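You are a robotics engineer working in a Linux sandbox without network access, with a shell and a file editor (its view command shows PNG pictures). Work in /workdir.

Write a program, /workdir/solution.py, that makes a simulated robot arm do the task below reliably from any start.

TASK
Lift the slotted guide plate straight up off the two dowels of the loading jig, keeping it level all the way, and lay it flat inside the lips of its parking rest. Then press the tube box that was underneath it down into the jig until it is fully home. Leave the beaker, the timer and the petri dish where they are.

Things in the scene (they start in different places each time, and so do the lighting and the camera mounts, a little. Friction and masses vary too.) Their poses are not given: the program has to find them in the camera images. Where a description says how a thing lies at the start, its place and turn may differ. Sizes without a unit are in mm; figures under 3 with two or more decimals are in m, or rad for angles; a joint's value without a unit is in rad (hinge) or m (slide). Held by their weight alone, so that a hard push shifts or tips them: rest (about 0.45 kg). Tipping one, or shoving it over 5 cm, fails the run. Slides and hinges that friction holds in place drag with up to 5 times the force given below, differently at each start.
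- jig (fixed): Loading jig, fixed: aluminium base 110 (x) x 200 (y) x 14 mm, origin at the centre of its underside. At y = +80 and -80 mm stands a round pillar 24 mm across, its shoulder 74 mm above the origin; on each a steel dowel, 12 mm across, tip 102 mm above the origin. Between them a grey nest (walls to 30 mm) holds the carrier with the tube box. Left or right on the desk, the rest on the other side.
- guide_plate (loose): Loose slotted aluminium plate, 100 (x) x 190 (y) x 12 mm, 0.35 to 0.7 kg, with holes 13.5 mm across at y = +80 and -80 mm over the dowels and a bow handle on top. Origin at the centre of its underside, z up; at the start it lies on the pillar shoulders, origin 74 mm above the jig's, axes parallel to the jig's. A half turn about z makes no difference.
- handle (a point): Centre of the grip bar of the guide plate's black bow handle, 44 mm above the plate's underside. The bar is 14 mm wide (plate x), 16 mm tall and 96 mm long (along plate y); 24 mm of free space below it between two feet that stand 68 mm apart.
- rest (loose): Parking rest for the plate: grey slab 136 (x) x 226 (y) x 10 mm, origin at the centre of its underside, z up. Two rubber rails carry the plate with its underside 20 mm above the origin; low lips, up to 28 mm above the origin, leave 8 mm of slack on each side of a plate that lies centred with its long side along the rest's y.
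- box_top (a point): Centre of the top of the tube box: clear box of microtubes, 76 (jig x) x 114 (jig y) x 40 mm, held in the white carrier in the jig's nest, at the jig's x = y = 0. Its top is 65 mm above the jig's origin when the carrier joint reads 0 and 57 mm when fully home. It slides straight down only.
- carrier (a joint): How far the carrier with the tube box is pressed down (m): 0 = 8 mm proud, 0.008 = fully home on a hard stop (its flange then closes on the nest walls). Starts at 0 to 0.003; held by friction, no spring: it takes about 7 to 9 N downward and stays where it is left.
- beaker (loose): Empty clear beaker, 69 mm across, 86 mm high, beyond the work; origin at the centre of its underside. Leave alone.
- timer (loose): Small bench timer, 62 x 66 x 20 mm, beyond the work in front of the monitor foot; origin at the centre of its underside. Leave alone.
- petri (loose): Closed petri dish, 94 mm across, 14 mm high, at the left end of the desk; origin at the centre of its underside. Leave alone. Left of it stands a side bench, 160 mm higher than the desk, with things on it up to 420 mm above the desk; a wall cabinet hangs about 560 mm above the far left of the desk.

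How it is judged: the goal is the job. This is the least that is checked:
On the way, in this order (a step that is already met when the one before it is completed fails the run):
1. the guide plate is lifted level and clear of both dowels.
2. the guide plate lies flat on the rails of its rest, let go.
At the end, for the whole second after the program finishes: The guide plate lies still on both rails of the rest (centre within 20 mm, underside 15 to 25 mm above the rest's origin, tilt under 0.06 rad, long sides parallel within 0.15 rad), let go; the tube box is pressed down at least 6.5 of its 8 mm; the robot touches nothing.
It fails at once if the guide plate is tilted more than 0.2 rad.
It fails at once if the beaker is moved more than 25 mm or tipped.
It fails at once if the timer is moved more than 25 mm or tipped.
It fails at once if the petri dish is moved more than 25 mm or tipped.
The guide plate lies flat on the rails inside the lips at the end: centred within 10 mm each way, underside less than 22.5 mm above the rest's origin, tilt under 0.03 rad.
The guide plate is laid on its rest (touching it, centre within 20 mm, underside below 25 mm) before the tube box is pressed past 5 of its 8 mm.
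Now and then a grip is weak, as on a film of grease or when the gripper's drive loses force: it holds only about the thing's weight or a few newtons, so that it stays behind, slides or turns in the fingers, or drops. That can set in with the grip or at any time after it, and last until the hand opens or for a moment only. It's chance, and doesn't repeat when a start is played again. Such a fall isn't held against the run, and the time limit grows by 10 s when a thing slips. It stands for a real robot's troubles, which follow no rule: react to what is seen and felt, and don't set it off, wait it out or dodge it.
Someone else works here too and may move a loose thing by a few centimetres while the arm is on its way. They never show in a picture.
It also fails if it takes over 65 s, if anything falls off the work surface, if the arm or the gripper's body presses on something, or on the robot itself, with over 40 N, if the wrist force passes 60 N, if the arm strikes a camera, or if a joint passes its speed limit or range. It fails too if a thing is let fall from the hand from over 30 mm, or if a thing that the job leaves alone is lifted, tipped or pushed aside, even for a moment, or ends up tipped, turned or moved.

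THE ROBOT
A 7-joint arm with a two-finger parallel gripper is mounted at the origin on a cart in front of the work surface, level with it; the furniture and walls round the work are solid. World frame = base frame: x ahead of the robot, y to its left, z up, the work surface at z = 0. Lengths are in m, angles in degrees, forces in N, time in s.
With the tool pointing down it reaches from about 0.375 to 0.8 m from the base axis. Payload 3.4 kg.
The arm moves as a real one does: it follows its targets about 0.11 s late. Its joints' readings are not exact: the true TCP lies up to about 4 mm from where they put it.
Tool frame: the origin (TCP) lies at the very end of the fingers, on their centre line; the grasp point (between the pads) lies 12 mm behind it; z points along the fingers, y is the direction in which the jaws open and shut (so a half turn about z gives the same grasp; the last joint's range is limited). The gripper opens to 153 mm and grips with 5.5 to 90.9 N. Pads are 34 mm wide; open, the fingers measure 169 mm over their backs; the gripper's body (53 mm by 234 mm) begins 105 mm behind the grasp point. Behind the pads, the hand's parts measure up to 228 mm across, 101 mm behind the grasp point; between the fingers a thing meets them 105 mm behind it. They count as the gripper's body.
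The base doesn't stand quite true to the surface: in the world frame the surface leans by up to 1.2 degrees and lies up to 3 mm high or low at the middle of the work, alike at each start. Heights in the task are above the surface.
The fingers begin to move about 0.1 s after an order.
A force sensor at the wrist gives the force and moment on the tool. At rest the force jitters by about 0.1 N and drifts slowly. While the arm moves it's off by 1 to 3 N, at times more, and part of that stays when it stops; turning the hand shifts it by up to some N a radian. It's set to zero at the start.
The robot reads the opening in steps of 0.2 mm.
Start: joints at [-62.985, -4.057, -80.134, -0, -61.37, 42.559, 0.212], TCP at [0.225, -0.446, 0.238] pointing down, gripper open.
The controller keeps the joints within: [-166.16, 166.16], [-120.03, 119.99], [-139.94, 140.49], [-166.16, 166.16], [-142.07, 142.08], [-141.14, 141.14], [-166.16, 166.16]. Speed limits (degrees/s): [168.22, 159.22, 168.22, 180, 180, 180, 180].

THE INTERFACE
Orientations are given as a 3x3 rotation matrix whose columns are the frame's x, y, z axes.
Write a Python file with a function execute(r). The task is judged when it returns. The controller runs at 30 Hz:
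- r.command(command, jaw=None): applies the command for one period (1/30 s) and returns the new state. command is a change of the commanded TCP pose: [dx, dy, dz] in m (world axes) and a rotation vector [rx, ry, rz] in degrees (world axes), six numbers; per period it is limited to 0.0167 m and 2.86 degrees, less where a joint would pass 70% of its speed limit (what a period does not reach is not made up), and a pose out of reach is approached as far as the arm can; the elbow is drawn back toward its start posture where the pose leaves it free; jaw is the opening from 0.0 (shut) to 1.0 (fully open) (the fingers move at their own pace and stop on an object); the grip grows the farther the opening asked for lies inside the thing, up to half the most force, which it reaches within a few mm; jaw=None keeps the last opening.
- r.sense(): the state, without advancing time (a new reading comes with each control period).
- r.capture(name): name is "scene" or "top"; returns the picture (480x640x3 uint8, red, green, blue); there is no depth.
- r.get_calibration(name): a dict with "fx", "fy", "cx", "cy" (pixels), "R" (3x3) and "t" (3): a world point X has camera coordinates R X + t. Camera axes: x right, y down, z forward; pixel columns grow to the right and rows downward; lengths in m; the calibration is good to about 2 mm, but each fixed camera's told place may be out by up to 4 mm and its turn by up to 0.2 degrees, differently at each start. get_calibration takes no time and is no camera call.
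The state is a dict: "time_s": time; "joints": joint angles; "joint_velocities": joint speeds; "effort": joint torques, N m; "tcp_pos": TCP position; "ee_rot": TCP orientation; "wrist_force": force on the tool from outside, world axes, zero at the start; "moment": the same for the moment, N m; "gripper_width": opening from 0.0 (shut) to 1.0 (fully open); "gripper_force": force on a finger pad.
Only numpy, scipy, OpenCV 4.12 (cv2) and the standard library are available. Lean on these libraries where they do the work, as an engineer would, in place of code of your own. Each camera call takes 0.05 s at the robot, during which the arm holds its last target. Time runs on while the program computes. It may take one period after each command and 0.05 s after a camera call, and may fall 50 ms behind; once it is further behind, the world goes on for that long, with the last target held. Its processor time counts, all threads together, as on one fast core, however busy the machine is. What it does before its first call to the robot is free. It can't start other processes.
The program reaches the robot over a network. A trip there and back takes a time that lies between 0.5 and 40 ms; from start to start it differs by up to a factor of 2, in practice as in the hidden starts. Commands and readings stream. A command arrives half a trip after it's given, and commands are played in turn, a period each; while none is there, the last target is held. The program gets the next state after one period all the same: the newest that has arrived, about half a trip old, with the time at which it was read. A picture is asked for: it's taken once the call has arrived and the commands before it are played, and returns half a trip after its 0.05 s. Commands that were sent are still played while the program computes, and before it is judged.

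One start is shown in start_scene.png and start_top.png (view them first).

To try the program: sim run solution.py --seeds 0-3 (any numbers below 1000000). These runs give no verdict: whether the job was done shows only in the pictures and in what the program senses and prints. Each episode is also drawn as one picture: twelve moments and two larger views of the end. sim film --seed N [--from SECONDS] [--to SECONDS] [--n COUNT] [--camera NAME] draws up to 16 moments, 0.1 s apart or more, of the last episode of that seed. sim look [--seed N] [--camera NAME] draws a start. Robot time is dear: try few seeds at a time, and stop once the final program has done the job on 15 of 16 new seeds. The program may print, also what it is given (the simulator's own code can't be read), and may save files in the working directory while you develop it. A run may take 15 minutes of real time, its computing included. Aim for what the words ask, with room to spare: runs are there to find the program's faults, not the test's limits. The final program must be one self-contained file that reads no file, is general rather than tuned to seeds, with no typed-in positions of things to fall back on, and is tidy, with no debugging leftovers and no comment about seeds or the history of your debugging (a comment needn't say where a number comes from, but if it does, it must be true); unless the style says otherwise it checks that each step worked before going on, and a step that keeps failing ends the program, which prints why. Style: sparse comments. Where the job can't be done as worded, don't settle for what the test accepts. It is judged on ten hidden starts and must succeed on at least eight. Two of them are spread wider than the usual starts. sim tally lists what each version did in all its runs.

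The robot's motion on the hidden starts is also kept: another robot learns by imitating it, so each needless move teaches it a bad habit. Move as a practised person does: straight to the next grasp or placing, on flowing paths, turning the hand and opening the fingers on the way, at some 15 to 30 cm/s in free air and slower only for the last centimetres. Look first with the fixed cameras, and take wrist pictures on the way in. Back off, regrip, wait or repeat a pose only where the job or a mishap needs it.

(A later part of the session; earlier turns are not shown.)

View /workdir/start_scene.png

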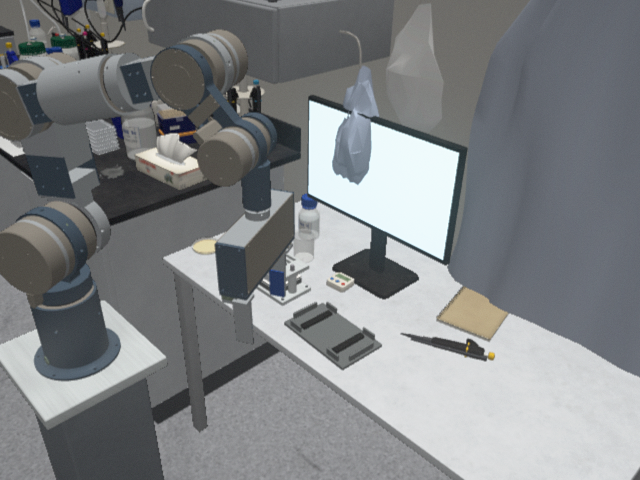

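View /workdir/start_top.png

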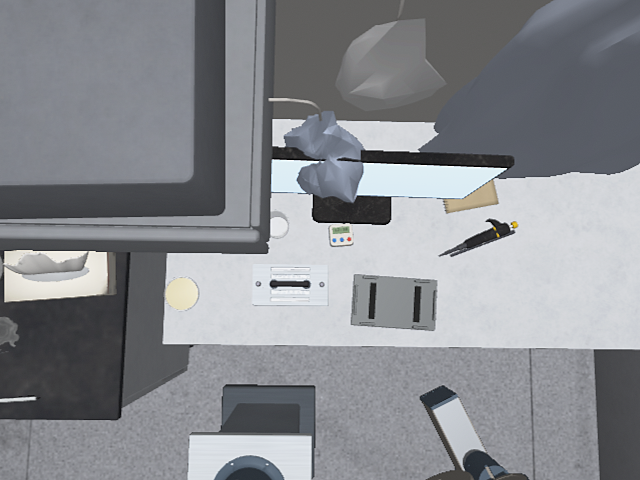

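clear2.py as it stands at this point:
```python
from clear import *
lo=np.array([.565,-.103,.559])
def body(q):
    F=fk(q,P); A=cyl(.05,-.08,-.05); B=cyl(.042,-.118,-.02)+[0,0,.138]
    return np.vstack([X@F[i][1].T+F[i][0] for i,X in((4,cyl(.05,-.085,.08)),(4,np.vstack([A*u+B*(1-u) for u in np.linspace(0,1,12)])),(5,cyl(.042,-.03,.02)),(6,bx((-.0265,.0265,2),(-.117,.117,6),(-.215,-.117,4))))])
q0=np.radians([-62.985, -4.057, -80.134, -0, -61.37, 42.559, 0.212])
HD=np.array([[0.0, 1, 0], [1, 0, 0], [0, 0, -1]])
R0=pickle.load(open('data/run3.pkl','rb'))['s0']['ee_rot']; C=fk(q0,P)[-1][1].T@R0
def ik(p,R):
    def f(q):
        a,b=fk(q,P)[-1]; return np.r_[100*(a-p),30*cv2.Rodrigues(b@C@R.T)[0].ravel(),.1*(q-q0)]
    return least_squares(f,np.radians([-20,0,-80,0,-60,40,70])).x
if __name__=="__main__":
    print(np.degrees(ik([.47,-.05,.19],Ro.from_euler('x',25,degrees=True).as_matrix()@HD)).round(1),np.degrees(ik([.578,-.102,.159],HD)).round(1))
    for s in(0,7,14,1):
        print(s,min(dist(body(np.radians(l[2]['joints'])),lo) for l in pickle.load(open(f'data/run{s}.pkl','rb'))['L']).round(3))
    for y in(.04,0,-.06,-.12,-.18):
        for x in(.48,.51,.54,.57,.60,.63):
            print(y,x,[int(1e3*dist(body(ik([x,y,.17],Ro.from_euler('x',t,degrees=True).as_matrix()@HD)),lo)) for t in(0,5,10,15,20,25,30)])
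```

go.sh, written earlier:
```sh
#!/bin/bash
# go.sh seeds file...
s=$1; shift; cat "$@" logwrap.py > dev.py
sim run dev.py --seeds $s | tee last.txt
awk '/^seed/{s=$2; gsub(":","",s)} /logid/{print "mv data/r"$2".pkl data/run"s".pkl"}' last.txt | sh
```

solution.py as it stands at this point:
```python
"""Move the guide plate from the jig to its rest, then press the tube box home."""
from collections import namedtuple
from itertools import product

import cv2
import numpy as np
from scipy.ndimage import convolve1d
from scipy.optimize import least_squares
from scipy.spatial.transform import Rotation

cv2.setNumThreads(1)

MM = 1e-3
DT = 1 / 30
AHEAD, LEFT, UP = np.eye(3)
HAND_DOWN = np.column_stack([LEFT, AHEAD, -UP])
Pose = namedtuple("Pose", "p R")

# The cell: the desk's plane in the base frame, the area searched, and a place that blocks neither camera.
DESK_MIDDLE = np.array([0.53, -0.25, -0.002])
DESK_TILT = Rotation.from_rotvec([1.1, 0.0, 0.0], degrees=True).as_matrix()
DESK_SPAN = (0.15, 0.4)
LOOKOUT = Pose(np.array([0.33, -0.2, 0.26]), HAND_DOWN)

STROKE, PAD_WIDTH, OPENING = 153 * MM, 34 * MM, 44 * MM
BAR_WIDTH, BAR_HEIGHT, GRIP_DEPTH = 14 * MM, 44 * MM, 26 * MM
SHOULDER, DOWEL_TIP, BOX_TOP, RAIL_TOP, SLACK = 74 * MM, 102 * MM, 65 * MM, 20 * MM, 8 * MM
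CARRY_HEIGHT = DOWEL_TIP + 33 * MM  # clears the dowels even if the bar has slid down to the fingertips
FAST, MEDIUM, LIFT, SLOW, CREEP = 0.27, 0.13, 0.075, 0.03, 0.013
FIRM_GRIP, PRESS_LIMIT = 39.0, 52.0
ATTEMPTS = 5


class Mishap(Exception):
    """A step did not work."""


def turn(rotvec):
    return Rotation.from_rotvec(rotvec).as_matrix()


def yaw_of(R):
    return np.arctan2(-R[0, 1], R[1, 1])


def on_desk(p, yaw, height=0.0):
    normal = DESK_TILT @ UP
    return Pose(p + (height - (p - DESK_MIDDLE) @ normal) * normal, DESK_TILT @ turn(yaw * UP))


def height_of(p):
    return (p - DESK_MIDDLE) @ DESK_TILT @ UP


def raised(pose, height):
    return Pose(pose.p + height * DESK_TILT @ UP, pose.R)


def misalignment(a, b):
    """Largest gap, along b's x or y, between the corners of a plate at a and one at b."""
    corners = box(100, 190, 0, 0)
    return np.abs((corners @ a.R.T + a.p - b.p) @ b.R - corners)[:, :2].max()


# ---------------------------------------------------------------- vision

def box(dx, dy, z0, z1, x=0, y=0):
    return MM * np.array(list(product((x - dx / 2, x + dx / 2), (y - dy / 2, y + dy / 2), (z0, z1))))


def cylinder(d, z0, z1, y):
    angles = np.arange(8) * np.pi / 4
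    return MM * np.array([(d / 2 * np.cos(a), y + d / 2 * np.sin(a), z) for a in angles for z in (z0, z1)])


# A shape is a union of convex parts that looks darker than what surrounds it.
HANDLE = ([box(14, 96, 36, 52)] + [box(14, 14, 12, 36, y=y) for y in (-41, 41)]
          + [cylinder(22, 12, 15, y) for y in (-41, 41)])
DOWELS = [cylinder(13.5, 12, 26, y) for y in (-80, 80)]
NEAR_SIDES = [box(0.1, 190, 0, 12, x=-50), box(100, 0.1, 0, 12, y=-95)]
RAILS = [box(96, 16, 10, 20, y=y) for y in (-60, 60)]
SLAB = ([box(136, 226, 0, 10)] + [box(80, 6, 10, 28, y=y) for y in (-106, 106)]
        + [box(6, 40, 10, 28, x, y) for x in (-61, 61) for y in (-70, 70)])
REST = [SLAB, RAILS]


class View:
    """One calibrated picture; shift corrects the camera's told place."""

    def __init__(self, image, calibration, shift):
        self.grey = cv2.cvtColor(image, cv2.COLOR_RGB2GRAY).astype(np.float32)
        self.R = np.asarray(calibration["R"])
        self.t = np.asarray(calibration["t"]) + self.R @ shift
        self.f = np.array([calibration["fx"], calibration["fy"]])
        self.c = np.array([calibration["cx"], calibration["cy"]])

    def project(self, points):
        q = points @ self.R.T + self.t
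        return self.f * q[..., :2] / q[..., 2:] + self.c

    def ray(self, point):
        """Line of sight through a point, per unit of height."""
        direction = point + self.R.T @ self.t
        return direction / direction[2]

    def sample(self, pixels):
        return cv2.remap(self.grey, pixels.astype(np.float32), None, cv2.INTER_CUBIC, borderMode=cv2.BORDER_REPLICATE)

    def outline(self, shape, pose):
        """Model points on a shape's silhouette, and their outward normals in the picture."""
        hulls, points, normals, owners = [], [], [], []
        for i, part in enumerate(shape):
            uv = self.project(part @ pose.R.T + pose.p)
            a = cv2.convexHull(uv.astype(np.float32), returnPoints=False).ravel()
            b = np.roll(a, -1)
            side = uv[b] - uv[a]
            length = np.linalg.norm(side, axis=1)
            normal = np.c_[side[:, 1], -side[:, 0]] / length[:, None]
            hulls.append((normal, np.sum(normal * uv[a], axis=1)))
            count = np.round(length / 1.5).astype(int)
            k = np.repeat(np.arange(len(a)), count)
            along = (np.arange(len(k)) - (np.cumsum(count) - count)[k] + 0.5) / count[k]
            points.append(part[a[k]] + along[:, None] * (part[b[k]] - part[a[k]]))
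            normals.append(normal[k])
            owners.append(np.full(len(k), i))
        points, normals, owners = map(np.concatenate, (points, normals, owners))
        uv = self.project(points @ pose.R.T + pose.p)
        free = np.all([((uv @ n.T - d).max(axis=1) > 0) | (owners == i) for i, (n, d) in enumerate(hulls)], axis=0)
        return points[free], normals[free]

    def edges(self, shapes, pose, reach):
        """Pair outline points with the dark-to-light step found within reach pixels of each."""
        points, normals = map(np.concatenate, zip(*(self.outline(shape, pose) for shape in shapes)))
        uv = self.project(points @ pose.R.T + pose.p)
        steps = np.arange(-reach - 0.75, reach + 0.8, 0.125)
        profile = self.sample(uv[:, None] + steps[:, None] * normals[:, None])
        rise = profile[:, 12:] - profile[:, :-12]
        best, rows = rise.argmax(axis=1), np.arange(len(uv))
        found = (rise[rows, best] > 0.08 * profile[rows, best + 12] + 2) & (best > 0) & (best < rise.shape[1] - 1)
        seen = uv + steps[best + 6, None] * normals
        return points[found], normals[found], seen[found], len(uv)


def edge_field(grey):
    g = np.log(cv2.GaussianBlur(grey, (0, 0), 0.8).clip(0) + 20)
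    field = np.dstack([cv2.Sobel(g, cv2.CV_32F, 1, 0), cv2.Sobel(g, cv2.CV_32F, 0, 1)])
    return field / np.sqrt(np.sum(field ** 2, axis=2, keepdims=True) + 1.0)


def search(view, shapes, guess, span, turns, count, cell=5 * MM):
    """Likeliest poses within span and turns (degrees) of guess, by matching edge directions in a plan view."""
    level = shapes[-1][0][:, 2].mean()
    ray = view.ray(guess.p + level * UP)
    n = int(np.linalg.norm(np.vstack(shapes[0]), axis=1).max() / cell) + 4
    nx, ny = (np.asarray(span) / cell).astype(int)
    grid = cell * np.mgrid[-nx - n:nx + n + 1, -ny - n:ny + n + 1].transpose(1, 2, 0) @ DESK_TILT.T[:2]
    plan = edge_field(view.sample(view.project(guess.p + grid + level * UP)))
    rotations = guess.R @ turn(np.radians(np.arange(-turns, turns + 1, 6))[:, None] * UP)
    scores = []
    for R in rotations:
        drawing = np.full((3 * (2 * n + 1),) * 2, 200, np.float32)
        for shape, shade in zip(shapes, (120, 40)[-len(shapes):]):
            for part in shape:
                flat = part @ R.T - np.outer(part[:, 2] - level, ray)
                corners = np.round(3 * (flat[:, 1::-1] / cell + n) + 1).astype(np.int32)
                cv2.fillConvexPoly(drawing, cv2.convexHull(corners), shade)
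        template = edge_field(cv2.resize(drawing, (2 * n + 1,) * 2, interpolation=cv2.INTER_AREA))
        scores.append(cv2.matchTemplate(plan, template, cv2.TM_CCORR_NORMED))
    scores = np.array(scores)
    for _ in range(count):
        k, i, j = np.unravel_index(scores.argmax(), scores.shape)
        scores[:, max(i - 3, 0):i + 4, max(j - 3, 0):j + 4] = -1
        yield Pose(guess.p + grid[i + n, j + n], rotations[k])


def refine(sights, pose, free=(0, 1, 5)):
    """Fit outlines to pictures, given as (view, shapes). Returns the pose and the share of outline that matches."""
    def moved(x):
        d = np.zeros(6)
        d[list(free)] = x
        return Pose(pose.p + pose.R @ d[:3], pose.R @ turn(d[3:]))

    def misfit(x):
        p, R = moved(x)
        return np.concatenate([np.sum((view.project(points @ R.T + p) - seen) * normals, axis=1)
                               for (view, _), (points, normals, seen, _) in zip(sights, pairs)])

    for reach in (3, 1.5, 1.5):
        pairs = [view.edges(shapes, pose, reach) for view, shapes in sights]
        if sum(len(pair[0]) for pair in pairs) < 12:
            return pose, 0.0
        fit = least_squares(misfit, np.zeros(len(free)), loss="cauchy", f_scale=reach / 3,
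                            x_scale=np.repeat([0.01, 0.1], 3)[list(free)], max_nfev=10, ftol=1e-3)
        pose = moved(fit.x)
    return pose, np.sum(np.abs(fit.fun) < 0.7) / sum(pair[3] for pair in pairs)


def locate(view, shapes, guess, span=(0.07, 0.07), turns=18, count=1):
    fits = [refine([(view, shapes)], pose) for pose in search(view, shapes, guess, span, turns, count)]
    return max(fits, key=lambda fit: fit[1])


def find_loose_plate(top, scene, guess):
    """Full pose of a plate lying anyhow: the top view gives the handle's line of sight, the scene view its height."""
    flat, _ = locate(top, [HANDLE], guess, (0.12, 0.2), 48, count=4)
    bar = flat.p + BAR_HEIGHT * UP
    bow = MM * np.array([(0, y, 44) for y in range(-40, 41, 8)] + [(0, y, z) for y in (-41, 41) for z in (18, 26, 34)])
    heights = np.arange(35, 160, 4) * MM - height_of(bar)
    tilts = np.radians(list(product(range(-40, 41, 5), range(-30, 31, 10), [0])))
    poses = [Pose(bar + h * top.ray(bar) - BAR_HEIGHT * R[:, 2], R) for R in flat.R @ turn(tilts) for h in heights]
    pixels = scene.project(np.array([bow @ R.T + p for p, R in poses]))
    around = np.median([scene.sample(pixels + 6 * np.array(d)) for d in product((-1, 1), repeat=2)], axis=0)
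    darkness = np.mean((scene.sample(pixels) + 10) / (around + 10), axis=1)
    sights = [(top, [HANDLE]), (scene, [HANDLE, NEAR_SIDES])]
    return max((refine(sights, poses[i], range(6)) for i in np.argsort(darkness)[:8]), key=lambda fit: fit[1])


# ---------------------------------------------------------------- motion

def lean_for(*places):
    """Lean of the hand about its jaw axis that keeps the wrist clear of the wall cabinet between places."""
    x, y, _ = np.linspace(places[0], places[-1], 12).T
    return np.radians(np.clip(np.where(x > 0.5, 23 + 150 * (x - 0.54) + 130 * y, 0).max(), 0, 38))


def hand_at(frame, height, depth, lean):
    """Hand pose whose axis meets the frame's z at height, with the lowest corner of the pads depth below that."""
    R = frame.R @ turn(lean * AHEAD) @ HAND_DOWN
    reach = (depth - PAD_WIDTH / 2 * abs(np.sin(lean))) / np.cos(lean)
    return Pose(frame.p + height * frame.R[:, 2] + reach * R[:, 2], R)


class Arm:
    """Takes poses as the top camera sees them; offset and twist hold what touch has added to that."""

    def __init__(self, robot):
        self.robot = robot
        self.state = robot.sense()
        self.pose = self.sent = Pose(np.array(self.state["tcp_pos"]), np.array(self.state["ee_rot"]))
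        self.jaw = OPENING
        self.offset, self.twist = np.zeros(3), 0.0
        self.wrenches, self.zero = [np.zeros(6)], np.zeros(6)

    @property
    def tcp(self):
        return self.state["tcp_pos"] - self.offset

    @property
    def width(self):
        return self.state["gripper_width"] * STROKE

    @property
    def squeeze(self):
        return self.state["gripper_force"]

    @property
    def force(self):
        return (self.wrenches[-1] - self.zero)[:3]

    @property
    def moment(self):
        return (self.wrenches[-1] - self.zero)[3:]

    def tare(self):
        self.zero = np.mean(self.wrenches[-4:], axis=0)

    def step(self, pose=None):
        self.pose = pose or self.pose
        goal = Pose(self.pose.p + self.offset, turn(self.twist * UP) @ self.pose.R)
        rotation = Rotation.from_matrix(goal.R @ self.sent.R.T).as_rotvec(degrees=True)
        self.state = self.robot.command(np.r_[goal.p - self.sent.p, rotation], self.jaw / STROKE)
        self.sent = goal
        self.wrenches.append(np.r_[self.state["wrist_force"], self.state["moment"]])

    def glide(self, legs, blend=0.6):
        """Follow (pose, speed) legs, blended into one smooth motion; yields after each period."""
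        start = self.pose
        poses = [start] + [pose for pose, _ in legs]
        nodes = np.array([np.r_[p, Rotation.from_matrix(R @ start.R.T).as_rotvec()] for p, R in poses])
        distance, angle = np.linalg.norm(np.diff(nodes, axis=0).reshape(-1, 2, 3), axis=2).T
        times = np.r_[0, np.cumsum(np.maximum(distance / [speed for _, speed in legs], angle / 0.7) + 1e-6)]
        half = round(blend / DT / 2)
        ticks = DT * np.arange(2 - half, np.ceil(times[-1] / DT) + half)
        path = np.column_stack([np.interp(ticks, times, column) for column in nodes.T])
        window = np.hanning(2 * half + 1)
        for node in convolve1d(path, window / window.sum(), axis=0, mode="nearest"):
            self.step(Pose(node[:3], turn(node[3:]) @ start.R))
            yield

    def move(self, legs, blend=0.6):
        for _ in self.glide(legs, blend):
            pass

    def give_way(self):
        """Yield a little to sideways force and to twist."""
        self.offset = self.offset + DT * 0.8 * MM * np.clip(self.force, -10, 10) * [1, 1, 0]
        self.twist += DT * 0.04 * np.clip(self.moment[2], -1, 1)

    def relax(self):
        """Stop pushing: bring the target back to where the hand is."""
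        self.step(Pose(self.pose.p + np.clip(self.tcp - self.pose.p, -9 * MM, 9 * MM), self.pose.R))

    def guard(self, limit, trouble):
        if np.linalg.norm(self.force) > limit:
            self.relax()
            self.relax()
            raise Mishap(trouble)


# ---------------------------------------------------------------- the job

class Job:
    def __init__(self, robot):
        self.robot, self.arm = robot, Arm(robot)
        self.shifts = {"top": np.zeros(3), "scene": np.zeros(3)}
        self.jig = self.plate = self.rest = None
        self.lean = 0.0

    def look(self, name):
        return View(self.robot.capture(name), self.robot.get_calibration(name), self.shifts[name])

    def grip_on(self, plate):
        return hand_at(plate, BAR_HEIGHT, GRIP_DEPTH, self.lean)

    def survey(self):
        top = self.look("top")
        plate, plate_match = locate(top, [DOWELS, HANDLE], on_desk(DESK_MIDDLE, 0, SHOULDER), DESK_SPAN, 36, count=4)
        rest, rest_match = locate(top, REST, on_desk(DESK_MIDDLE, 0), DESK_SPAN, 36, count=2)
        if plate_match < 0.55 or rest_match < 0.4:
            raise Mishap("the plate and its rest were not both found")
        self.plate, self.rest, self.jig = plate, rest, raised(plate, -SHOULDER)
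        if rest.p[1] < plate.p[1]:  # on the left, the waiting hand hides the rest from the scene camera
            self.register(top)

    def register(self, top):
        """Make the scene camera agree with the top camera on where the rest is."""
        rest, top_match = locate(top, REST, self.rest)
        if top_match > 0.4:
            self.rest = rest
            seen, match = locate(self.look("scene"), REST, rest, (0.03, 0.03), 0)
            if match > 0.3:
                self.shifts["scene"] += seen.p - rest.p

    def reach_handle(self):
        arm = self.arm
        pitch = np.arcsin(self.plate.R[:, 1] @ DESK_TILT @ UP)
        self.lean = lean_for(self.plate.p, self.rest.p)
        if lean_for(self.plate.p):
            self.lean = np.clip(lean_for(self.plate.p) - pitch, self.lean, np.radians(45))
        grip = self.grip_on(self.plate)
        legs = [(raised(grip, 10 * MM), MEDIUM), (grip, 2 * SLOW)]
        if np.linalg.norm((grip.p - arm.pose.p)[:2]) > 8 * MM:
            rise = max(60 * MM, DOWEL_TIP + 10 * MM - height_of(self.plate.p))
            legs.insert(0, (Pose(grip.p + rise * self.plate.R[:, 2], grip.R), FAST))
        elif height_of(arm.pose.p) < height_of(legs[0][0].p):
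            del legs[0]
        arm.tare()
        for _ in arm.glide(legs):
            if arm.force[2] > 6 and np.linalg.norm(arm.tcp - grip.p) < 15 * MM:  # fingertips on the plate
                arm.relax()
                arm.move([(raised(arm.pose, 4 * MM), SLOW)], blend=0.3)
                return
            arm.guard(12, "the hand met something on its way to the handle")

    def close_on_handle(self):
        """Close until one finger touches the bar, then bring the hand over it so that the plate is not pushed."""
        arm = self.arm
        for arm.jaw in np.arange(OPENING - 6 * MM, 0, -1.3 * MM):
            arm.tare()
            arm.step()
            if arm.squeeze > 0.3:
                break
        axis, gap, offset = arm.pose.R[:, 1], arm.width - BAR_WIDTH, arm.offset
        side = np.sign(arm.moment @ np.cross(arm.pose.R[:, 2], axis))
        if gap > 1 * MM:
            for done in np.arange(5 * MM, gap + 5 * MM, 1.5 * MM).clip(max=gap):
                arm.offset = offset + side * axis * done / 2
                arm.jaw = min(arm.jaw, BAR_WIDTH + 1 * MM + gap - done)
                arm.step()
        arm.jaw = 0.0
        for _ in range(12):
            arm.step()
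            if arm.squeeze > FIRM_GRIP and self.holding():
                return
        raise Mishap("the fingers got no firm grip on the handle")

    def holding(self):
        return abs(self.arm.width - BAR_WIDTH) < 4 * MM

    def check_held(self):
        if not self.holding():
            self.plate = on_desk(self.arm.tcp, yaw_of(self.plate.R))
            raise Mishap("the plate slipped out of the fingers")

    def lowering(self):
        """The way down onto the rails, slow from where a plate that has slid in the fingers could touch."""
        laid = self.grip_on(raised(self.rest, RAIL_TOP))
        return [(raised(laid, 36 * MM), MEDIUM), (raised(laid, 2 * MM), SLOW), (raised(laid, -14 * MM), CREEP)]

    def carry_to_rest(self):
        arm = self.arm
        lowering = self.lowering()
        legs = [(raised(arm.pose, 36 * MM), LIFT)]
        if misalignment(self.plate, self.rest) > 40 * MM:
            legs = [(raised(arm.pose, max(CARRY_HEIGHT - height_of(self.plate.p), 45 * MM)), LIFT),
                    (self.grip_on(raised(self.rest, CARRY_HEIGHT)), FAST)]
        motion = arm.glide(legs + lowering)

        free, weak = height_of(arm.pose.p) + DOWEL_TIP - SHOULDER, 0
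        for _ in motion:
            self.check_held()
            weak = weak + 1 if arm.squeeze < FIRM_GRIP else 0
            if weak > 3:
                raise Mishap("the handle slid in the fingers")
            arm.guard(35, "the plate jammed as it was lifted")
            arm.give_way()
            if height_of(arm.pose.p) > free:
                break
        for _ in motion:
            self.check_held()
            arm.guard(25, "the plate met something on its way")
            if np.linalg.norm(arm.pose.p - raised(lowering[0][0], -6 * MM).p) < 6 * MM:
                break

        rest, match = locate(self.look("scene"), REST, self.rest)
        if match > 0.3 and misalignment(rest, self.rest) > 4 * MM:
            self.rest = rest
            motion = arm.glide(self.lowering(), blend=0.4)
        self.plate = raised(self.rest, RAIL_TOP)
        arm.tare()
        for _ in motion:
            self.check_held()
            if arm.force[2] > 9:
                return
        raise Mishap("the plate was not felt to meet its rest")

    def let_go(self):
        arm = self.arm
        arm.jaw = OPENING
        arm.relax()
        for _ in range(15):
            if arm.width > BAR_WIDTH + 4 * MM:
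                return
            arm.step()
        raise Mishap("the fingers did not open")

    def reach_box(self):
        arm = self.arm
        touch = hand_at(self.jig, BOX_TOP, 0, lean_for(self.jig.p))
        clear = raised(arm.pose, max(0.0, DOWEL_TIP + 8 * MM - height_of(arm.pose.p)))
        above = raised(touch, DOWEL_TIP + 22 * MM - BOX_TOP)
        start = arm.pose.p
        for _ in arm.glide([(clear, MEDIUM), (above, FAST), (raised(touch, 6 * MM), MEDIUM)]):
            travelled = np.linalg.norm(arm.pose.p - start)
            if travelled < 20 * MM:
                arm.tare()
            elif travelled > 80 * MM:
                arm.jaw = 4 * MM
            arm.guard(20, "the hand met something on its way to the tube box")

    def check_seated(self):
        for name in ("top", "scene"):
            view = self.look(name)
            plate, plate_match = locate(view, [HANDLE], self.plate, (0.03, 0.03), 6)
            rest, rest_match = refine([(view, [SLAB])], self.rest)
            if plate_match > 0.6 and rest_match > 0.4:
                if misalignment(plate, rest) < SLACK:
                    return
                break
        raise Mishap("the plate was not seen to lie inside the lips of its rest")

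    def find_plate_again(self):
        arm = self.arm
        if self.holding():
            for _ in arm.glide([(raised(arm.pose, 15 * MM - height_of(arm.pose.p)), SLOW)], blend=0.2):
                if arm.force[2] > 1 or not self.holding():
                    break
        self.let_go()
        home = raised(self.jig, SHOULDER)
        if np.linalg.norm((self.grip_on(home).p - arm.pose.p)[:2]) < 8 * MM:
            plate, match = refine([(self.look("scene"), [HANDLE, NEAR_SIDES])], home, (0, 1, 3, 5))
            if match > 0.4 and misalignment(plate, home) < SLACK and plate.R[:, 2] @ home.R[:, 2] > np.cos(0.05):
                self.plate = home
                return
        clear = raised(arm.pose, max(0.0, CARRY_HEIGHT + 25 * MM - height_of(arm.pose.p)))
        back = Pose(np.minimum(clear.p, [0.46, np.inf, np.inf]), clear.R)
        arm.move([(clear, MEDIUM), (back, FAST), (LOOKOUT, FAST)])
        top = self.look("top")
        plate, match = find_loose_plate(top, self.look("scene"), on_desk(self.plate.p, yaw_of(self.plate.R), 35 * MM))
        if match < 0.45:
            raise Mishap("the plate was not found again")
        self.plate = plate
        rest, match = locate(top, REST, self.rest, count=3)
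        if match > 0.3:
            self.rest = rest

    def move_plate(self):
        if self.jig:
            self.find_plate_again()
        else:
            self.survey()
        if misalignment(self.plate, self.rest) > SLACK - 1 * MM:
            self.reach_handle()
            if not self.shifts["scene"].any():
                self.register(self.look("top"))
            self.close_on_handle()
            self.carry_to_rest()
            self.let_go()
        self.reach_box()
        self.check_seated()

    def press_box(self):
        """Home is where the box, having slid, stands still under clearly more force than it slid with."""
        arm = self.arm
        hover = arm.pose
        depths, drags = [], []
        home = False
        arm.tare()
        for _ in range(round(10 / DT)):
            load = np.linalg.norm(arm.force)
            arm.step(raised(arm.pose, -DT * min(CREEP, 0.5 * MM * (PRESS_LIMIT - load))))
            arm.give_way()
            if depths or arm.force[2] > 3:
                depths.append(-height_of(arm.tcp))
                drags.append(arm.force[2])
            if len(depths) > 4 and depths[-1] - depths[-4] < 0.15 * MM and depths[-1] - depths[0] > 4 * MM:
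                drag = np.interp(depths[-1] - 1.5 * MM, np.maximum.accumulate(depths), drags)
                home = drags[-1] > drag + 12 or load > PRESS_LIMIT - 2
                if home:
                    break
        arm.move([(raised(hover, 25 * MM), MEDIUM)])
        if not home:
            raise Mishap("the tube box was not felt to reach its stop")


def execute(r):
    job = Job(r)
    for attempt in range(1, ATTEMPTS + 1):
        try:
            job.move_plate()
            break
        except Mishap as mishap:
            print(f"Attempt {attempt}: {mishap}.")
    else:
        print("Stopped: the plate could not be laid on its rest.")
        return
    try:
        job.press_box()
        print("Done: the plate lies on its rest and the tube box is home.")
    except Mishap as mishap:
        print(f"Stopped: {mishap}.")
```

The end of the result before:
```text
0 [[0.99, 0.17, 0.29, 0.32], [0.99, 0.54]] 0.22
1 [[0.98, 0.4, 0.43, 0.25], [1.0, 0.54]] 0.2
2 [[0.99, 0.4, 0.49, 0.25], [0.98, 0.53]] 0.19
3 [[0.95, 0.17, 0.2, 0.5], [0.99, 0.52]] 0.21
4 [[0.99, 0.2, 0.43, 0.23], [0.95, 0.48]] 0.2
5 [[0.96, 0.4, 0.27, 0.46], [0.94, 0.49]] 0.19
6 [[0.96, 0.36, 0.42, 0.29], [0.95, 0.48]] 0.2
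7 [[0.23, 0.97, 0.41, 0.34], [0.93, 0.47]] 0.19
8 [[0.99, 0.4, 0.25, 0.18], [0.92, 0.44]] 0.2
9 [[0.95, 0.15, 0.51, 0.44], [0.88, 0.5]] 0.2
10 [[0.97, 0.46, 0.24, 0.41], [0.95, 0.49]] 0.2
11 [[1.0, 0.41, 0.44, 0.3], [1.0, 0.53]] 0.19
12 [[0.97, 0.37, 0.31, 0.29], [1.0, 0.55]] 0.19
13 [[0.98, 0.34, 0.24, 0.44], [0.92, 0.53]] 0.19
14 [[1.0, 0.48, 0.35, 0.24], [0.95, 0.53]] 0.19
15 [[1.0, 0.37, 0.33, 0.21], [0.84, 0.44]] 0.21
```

```bash
cd /workdir; cat > tv2.py <<'E'
from solution import *
import pickle
rng=np.random.default_rng(0)
def occl(d,v,p,du,dv):
    im=d['top'].copy(); c=np.round(v.project(np.array([.575,-.093,.569]))).astype(int); t=np.round(v.project(p)).astype(int)+[du,dv]
    im[t[1]-100:t[1],t[0]-150:t[0]]=d['top'][c[1]-100:c[1],c[0]-150:c[0]]; return View(im,d['top_c'],np.zeros(3))
for i in range(16):
    d=pickle.load(open(f'data/s{i}.pkl','rb'));v=View(d['top'],d['top_c'],np.zeros(3))
    P,_=locate(v,[DOWELS,HANDLE],on_desk(DESK_MIDDLE,0,SHOULDER),DESK_SPAN,36,4);Q,_=locate(v,REST,on_desk(DESK_MIDDLE,0),DESK_SPAN,36,2)
    o=[]
    if P.p[1]>Q.p[1]:
        for du,dv in((30,-14),(30,-7),(0,-4),(25,-4)):
            w=occl(d,v,P.p+.05*UP,du,dv)
            o.append([next((k for k,p in enumerate(search(w,sh,on_desk(DESK_MIDDLE,0,SHOULDER),DESK_SPAN,36,20)) if misalignment(p,P)<.015),99) for sh in([HANDLE],[DOWELS,HANDLE])]+[float(round(refine([(w,[DOWELS,HANDLE])],P)[1],2))])
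        print(i,'plate',o)
    else:
        for du,dv in((20,-10),(25,0),(30,5)):
            w=occl(d,v,Q.p,du,dv);R,m=locate(w,REST,on_desk(DESK_MIDDLE,0),DESK_SPAN,36,2);o.append((float(round(misalignment(R,Q)*1e3,1)),float(round(m,2))))
        print(i,'rest',o)
E
python3 tv2.py
cat > paths.py <<'E'
import clear2 as C, solution as S, numpy as np
from solution import *
class Fake:
    def __init__(s): s.p=np.array([.2254,-.446,.238]); s.R=C.R0; s.T=[]
    def sense(s): return dict(tcp_pos=s.p,ee_rot=s.R,wrist_force=np.zeros(3),moment=np.zeros(3),gripper_width=14/153,gripper_force=45)
    def command(s,c,j): s.p=s.p+c[:3]; s.R=turn(np.radians(c[3:]))@s.R; s.T.append((s.p,s.R)); return s.sense()
def run(j,r,mv=(0,0)):
    f=Fake();J=Job(f);J.look=lambda n:None
    J.jig=on_desk(np.r_[j[:2],0],np.radians(j[2]));J.plate=raised(J.jig,SHOULDER);J.rest=on_desk(np.r_[r[:2],0],np.radians(r[2]))
    S.locate=lambda *a:(Pose(J.rest.p+np.r_[mv,0],J.rest.R),1)
    J.reach_handle();a=len(f.T)
    try:J.carry_to_rest()
    except Mishap:pass
    b=len(f.T);J.reach_box()
    D=[];X=[];B=[]
    for p,R in f.T[::4]:
        q=C.ik(p,R);bd=C.body(q);D.append(C.dist(bd,C.lo));X.append(bd[:,0].max());B.append(bd[(abs(bd[:,1]+.2)<.07)&(bd[:,2]>.33),0].max(initial=0))
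    print(j,r,mv,'lean',round(np.degrees(J.lean)),'cab',[int(1e3*min(x)) for x in np.split(D,[a//4,b//4])],'maxx',round(max(X),3),'at bag',round(max(B),3))
for L in((.499,0,0),(.53,.02,-15),(.58,0,12),(.61,.02,-15),(.61,.02,15),(.6,-.14,15),(.6,-.14,-15)):
    for Rr in((.46,-.5,-15),(.6,-.33 if L[1]>-.1 else -.45,15)):
        run(L,Rr);run(Rr,L,(.025,.025))
E
python3 paths.py
```

```text
0 plate [[1, 1, 0.98], [5, 4, 0.96], [4, 3, 0.86], [6, 7, 0.86]]
1 rest [(0.1, 0.78), (0.5, 0.63), (0.2, 0.59)]
2 rest [(0.3, 0.81), (32.1, 0.43), (0.6, 0.6)]
3 rest [(0.7, 0.77), (0.9, 0.65), (0.9, 0.54)]
4 plate [[4, 3, 0.99], [15, 14, 0.96], [3, 2, 0.83], [9, 9, 0.83]]
5 rest [(0.7, 0.71), (0.9, 0.62), (0.6, 0.53)]
6 plate [[4, 3, 0.95], [8, 6, 0.95], [4, 3, 0.93], [18, 15, 0.93]]
7 plate [[4, 3, 0.96], [5, 3, 0.96], [5, 4, 0.96], [15, 11, 0.96]]
8 plate [[4, 5, 0.97], [12, 10, 0.99], [5, 5, 0.99], [13, 14, 0.87]]
9 rest [(1.1, 0.72), (0.9, 0.59), (0.8, 0.49)]
10 plate [[4, 3, 0.97], [19, 18, 0.97], [1, 2, 0.87], [99, 16, 0.87]]
11 plate [[2, 2, 0.99], [5, 5, 0.95], [2, 2, 0.76], [5, 7, 0.76]]
12 rest [(0.4, 0.76), (0.5, 0.67), (0.3, 0.56)]
13 rest [(0.3, 0.76), (0.4, 0.65), (0.5, 0.57)]
14 rest [(0.2, 0.82), (1.9, 0.52), (0.5, 0.6)]
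15 plate [[3, 3, 1.0], [5, 5, 0.96], [4, 3, 0.83], [99, 12, 0.83]]
(0.499, 0, 0) (0.46, -0.5, -15) (0, 0) lean 0 cab [36, 29, 46] maxx 0.616 at bag 0.606
(0.46, -0.5, -15) (0.499, 0, 0) (0.025, 0.025) lean 0 cab [273, 29, 32] maxx 0.641 at bag 0.615
(0.499, 0, 0) (0.6, -0.33, 15) (0, 0) lean 14 cab [33, 22, 20] maxx 0.732 at bag 0.693
(0.6, -0.33, 15) (0.499, 0, 0) (0.025, 0.025) lean 14 cab [169, 21, 12] maxx 0.732 at bag 0.703
(0.53, 0.02, -15) (0.46, -0.5, -15) (0, 0) lean 24 cab [53, 50, 66] maxx 0.639 at bag 0.622
(0.46, -0.5, -15) (0.53, 0.02, -15) (0.025, 0.025) lean 24 cab [359, 41, 41] maxx 0.664 at bag 0.621
(0.53, 0.02, -15) (0.6, -0.33, 15) (0, 0) lean 24 cab [53, 49, 66] maxx 0.74 at bag 0.702
(0.6, -0.33, 15) (0.53, 0.02, -15) (0.025, 0.025) lean 24 cab [217, 41, 24] maxx 0.74 at bag 0.705
(0.58, 0, 12) (0.46, -0.5, -15) (0, 0) lean 29 cab [-1, -1, 18] maxx 0.722 at bag 0.708
(0.46, -0.5, -15) (0.58, 0, 12) (0.025, 0.025) lean 29 cab [363, 0, 5] maxx 0.744 at bag 0.708
(0.58, 0, 12) (0.6, -0.33, 15) (0, 0) lean 29 cab [-1, -1, 19] maxx 0.743 at bag 0.732
(0.6, -0.33, 15) (0.58, 0, 12) (0.025, 0.025) lean 29 cab [239, 1, 4] maxx 0.744 at bag 0.73
(0.61, 0.02, -15) (0.46, -0.5, -15) (0, 0) lean 36 cab [52, 52, 73] maxx 0.714 at bag 0.691
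(0.46, -0.5, -15) (0.61, 0.02, -15) (0.025, 0.025) lean 36 cab [366, 53, 42] maxx 0.739 at bag 0.685
(0.61, 0.02, -15) (0.6, -0.33, 15) (0, 0) lean 36 cab [52, 52, 72] maxx 0.748 at bag 0.721
(0.6, -0.33, 15) (0.61, 0.02, -15) (0.025, 0.025) lean 36 cab [267, 53, 35] maxx 0.748 at bag 0.727
(0.61, 0.02, 15) (0.46, -0.5, -15) (0, 0) lean 36 cab [8, 7, 30] maxx 0.763 at bag 0.72
(0.46, -0.5, -15) (0.61, 0.02, 15) (0.025, 0.025) lean 36 cab [366, 10, 5] maxx 0.783 at bag 0.739
(0.61, 0.02, 15) (0.6, -0.33, 15) (0, 0) lean 36 cab [8, 7, 30] maxx 0.763 at bag 0.744
(0.6, -0.33, 15) (0.61, 0.02, 15) (0.025, 0.025) lean 36 cab [267, 9, 5] maxx 0.783 at bag 0.744
(0.6, -0.14, 15) (0.46, -0.5, -15) (0, 0) lean 14 cab [20, 20, 28] maxx 0.733 at bag 0.731
(0.46, -0.5, -15) (0.6, -0.14, 15) (0.025, 0.025) lean 14 cab [342, 10, 10] maxx 0.757 at bag 0.731
(0.6, -0.14, 15) (0.6, -0.45, 15) (0, 0) lean 14 cab [20, 20, 27] maxx 0.733 at bag 0.731
(0.6, -0.45, 15) (0.6, -0.14, 15) (0.025, 0.025) lean 14 cab [256, 10, 10] maxx 0.757 at bag 0.732
(0.6, -0.14, -15) (0.46, -0.5, -15) (0, 0) lean 14 cab [37, 37, 46] maxx 0.714 at bag 0.709
(0.46, -0.5, -15) (0.6, -0.14, -15) (0.025, 0.025) lean 14 cab [342, 30, 19] maxx 0.739 at bag 0.708
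(0.6, -0.14, -15) (0.6, -0.45, 15) (0, 0) lean 14 cab [37, 37, 45] maxx 0.731 at bag 0.714
(0.6, -0.45, 15) (0.6, -0.14, -15) (0.025, 0.025) lean 14 cab [256, 30, 20] maxx 0.739 at bag 0.73
```

```bash
cd /workdir; cat > e2.py <<'E'
exec(open('ed.py').read())
rep("cv2.TM_CCORR_NORMED","cv2.TM_CCORR")
between("def lean_for","def hand_at",'''def lean_for(*poses):
    """Lean of the hand about its jaw axis that keeps the wrist clear of the wall cabinet between poses."""
    ends = [(*pose.p[:2], yaw_of(pose.R)) for pose in poses]
    x, y, yaw = np.linspace(ends[0], ends[-1], 12).T
    degrees = (22 + 150 * (x - 0.54) + 125 * y) * (1 + 0.8 * yaw)
    return np.radians(np.clip(np.where(x > 0.5, degrees, 0).max(), 0, 40))


''')
rep("lean_for(self.plate.p, self.rest.p)","lean_for(self.plate, self.rest)")
s=s.replace("lean_for(self.plate.p)","lean_for(self.plate)").replace("lean_for(self.jig.p)","lean_for(self.jig)")
open('solution.py','w').write(s)
E
python3 e2.py; python3 tv2.py; python3 paths.py
cat > probe3.py <<'E'

def execute(r):
    arm=Arm(r)
    for x,y,a,v in((.54,-.33,12,.2),(.595,-.33,12,.03),(.595,-.14,12,.05),(.595,-.02,12,.04)):
        P=on_desk(np.array([x,y,0]),np.radians(a),CARRY_HEIGHT);l=lean_for(on_desk(np.array([.595,-.02,0]),np.radians(12)))
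        for _ in arm.glide([(hand_at(P,BAR_HEIGHT,GRIP_DEPTH,l),v)]):
            if np.linalg.norm(arm.force)>5: print('touch',arm.tcp,arm.force,arm.moment);arm.relax();return
        print('ok',x,y,np.degrees(l))
E
./go.sh 1 solution.py probe3.py
```

```text
0 plate [[0, 0, 0.98], [3, 3, 0.96], [3, 3, 0.86], [5, 5, 0.86]]
1 rest [(0.1, 0.78), (0.5, 0.63), (0.2, 0.59)]
2 rest [(0.3, 0.81), (6.9, 0.32), (0.6, 0.6)]
3 rest [(0.7, 0.77), (0.9, 0.65), (0.9, 0.54)]
4 plate [[3, 1, 0.99], [12, 11, 0.96], [3, 2, 0.83], [9, 5, 0.83]]
5 rest [(0.7, 0.71), (0.9, 0.62), (0.6, 0.53)]
6 plate [[0, 1, 0.96], [4, 3, 0.96], [3, 3, 0.93], [11, 12, 0.93]]
7 plate [[3, 2, 0.96], [3, 2, 0.96], [6, 7, 0.96], [12, 10, 0.96]]
8 plate [[2, 2, 0.97], [7, 9, 0.99], [4, 6, 0.99], [14, 15, 0.87]]
9 rest [(1.1, 0.72), (0.9, 0.59), (0.8, 0.49)]
10 plate [[2, 2, 0.97], [8, 10, 0.97], [3, 3, 0.87], [9, 10, 0.87]]
11 plate [[0, 1, 0.99], [3, 3, 0.95], [3, 3, 0.76], [6, 11, 0.76]]
12 rest [(0.4, 0.76), (0.5, 0.67), (0.3, 0.56)]
13 rest [(0.3, 0.76), (0.4, 0.64), (0.5, 0.57)]
14 rest [(0.2, 0.82), (1.9, 0.52), (0.5, 0.6)]
15 plate [[0, 1, 1.0], [3, 3, 0.96], [4, 3, 0.83], [13, 14, 0.83]]
(0.499, 0, 0) (0.46, -0.5, -15) (0, 0) lean 0 cab [36, 29, 46] maxx 0.616 at bag 0.606
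(0.46, -0.5, -15) (0.499, 0, 0) (0.025, 0.025) lean 0 cab [273, 29, 32] maxx 0.641 at bag 0.615
(0.499, 0, 0) (0.6, -0.33, 15) (0, 0) lean 14 cab [33, 21, 20] maxx 0.731 at bag 0.693
(0.6, -0.33, 15) (0.499, 0, 0) (0.025, 0.025) lean 14 cab [166, 18, 11] maxx 0.731 at bag 0.703
(0.53, 0.02, -15) (0.46, -0.5, -15) (0, 0) lean 18 cab [32, 29, 53] maxx 0.642 at bag 0.622
(0.46, -0.5, -15) (0.53, 0.02, -15) (0.025, 0.025) lean 18 cab [352, 30, 37] maxx 0.667 at bag 0.626
(0.53, 0.02, -15) (0.6, -0.33, 15) (0, 0) lean 18 cab [32, 23, 46] maxx 0.735 at bag 0.701
(0.6, -0.33, 15) (0.53, 0.02, -15) (0.025, 0.025) lean 18 cab [188, 23, 10] maxx 0.735 at bag 0.705
(0.58, 0, 12) (0.46, -0.5, -15) (0, 0) lean 32 cab [15, 14, 36] maxx 0.724 at bag 0.692
(0.46, -0.5, -15) (0.58, 0, 12) (0.025, 0.025) lean 33 cab [365, 17, 21] maxx 0.746 at bag 0.695
(0.58, 0, 12) (0.6, -0.33, 15) (0, 0) lean 32 cab [15, 14, 36] maxx 0.746 at bag 0.724
(0.6, -0.33, 15) (0.58, 0, 12) (0.025, 0.025) lean 33 cab [255, 18, 16] maxx 0.746 at bag 0.725
(0.61, 0.02, -15) (0.46, -0.5, -15) (0, 0) lean 28 cab [7, 7, 17] maxx 0.718 at bag 0.691
(0.46, -0.5, -15) (0.61, 0.02, -15) (0.025, 0.025) lean 28 cab [362, -5, -11] maxx 0.743 at bag 0.689
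(0.61, 0.02, -15) (0.6, -0.33, 15) (0, 0) lean 28 cab [7, 7, 17] maxx 0.742 at bag 0.724
(0.6, -0.33, 15) (0.61, 0.02, -15) (0.025, 0.025) lean 28 cab [234, -5, -9] maxx 0.743 at bag 0.731
(0.61, 0.02, 15) (0.46, -0.5, -15) (0, 0) lean 40 cab [30, 30, 55] maxx 0.766 at bag 0.726
(0.46, -0.5, -15) (0.61, 0.02, 15) (0.025, 0.025) lean 40 cab [367, 31, 31] maxx 0.786 at bag 0.745
(0.61, 0.02, 15) (0.6, -0.33, 15) (0, 0) lean 40 cab [30, 29, 57] maxx 0.766 at bag 0.747
(0.6, -0.33, 15) (0.61, 0.02, 15) (0.025, 0.025) lean 40 cab [280, 31, 26] maxx 0.786 at bag 0.747
(0.6, -0.14, 15) (0.46, -0.5, -15) (0, 0) lean 16 cab [31, 31, 40] maxx 0.736 at bag 0.733
(0.46, -0.5, -15) (0.6, -0.14, 15) (0.025, 0.025) lean 16 cab [349, 20, 17] maxx 0.759 at bag 0.732
(0.6, -0.14, 15) (0.6, -0.45, 15) (0, 0) lean 16 cab [31, 31, 39] maxx 0.736 at bag 0.733
(0.6, -0.45, 15) (0.6, -0.14, 15) (0.025, 0.025) lean 16 cab [266, 20, 17] maxx 0.759 at bag 0.734
(0.6, -0.14, -15) (0.46, -0.5, -15) (0, 0) lean 11 cab [18, 18, 25] maxx 0.715 at bag 0.711
(0.46, -0.5, -15) (0.6, -0.14, -15) (0.025, 0.025) lean 11 cab [332, 7, 2] maxx 0.74 at bag 0.711
(0.6, -0.14, -15) (0.6, -0.45, 15) (0, 0) lean 11 cab [18, 18, 24] maxx 0.729 at bag 0.716
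(0.6, -0.45, 15) (0.6, -0.14, -15) (0.025, 0.025) lean 11 cab [242, 7, 2] maxx 0.74 at bag 0.731
seed 1: ran (13.84 s)
  peaks (forces smoothed over 0.04 s; joint_speed as a share of its limit): {'wrist_N': 1.11, 'joint_speed': 0.22}
  printed:
    ok 0.54 -0.33 32.39362070485792
    ok 0.595 -0.33 32.39362070485792
    ok 0.595 -0.14 32.39362070485792
    ok 0.595 -0.02 32.39362070485792
    logid 470123
seed 1 drawn, picture: /workdir/pics/film_27_1.png
1 run
```

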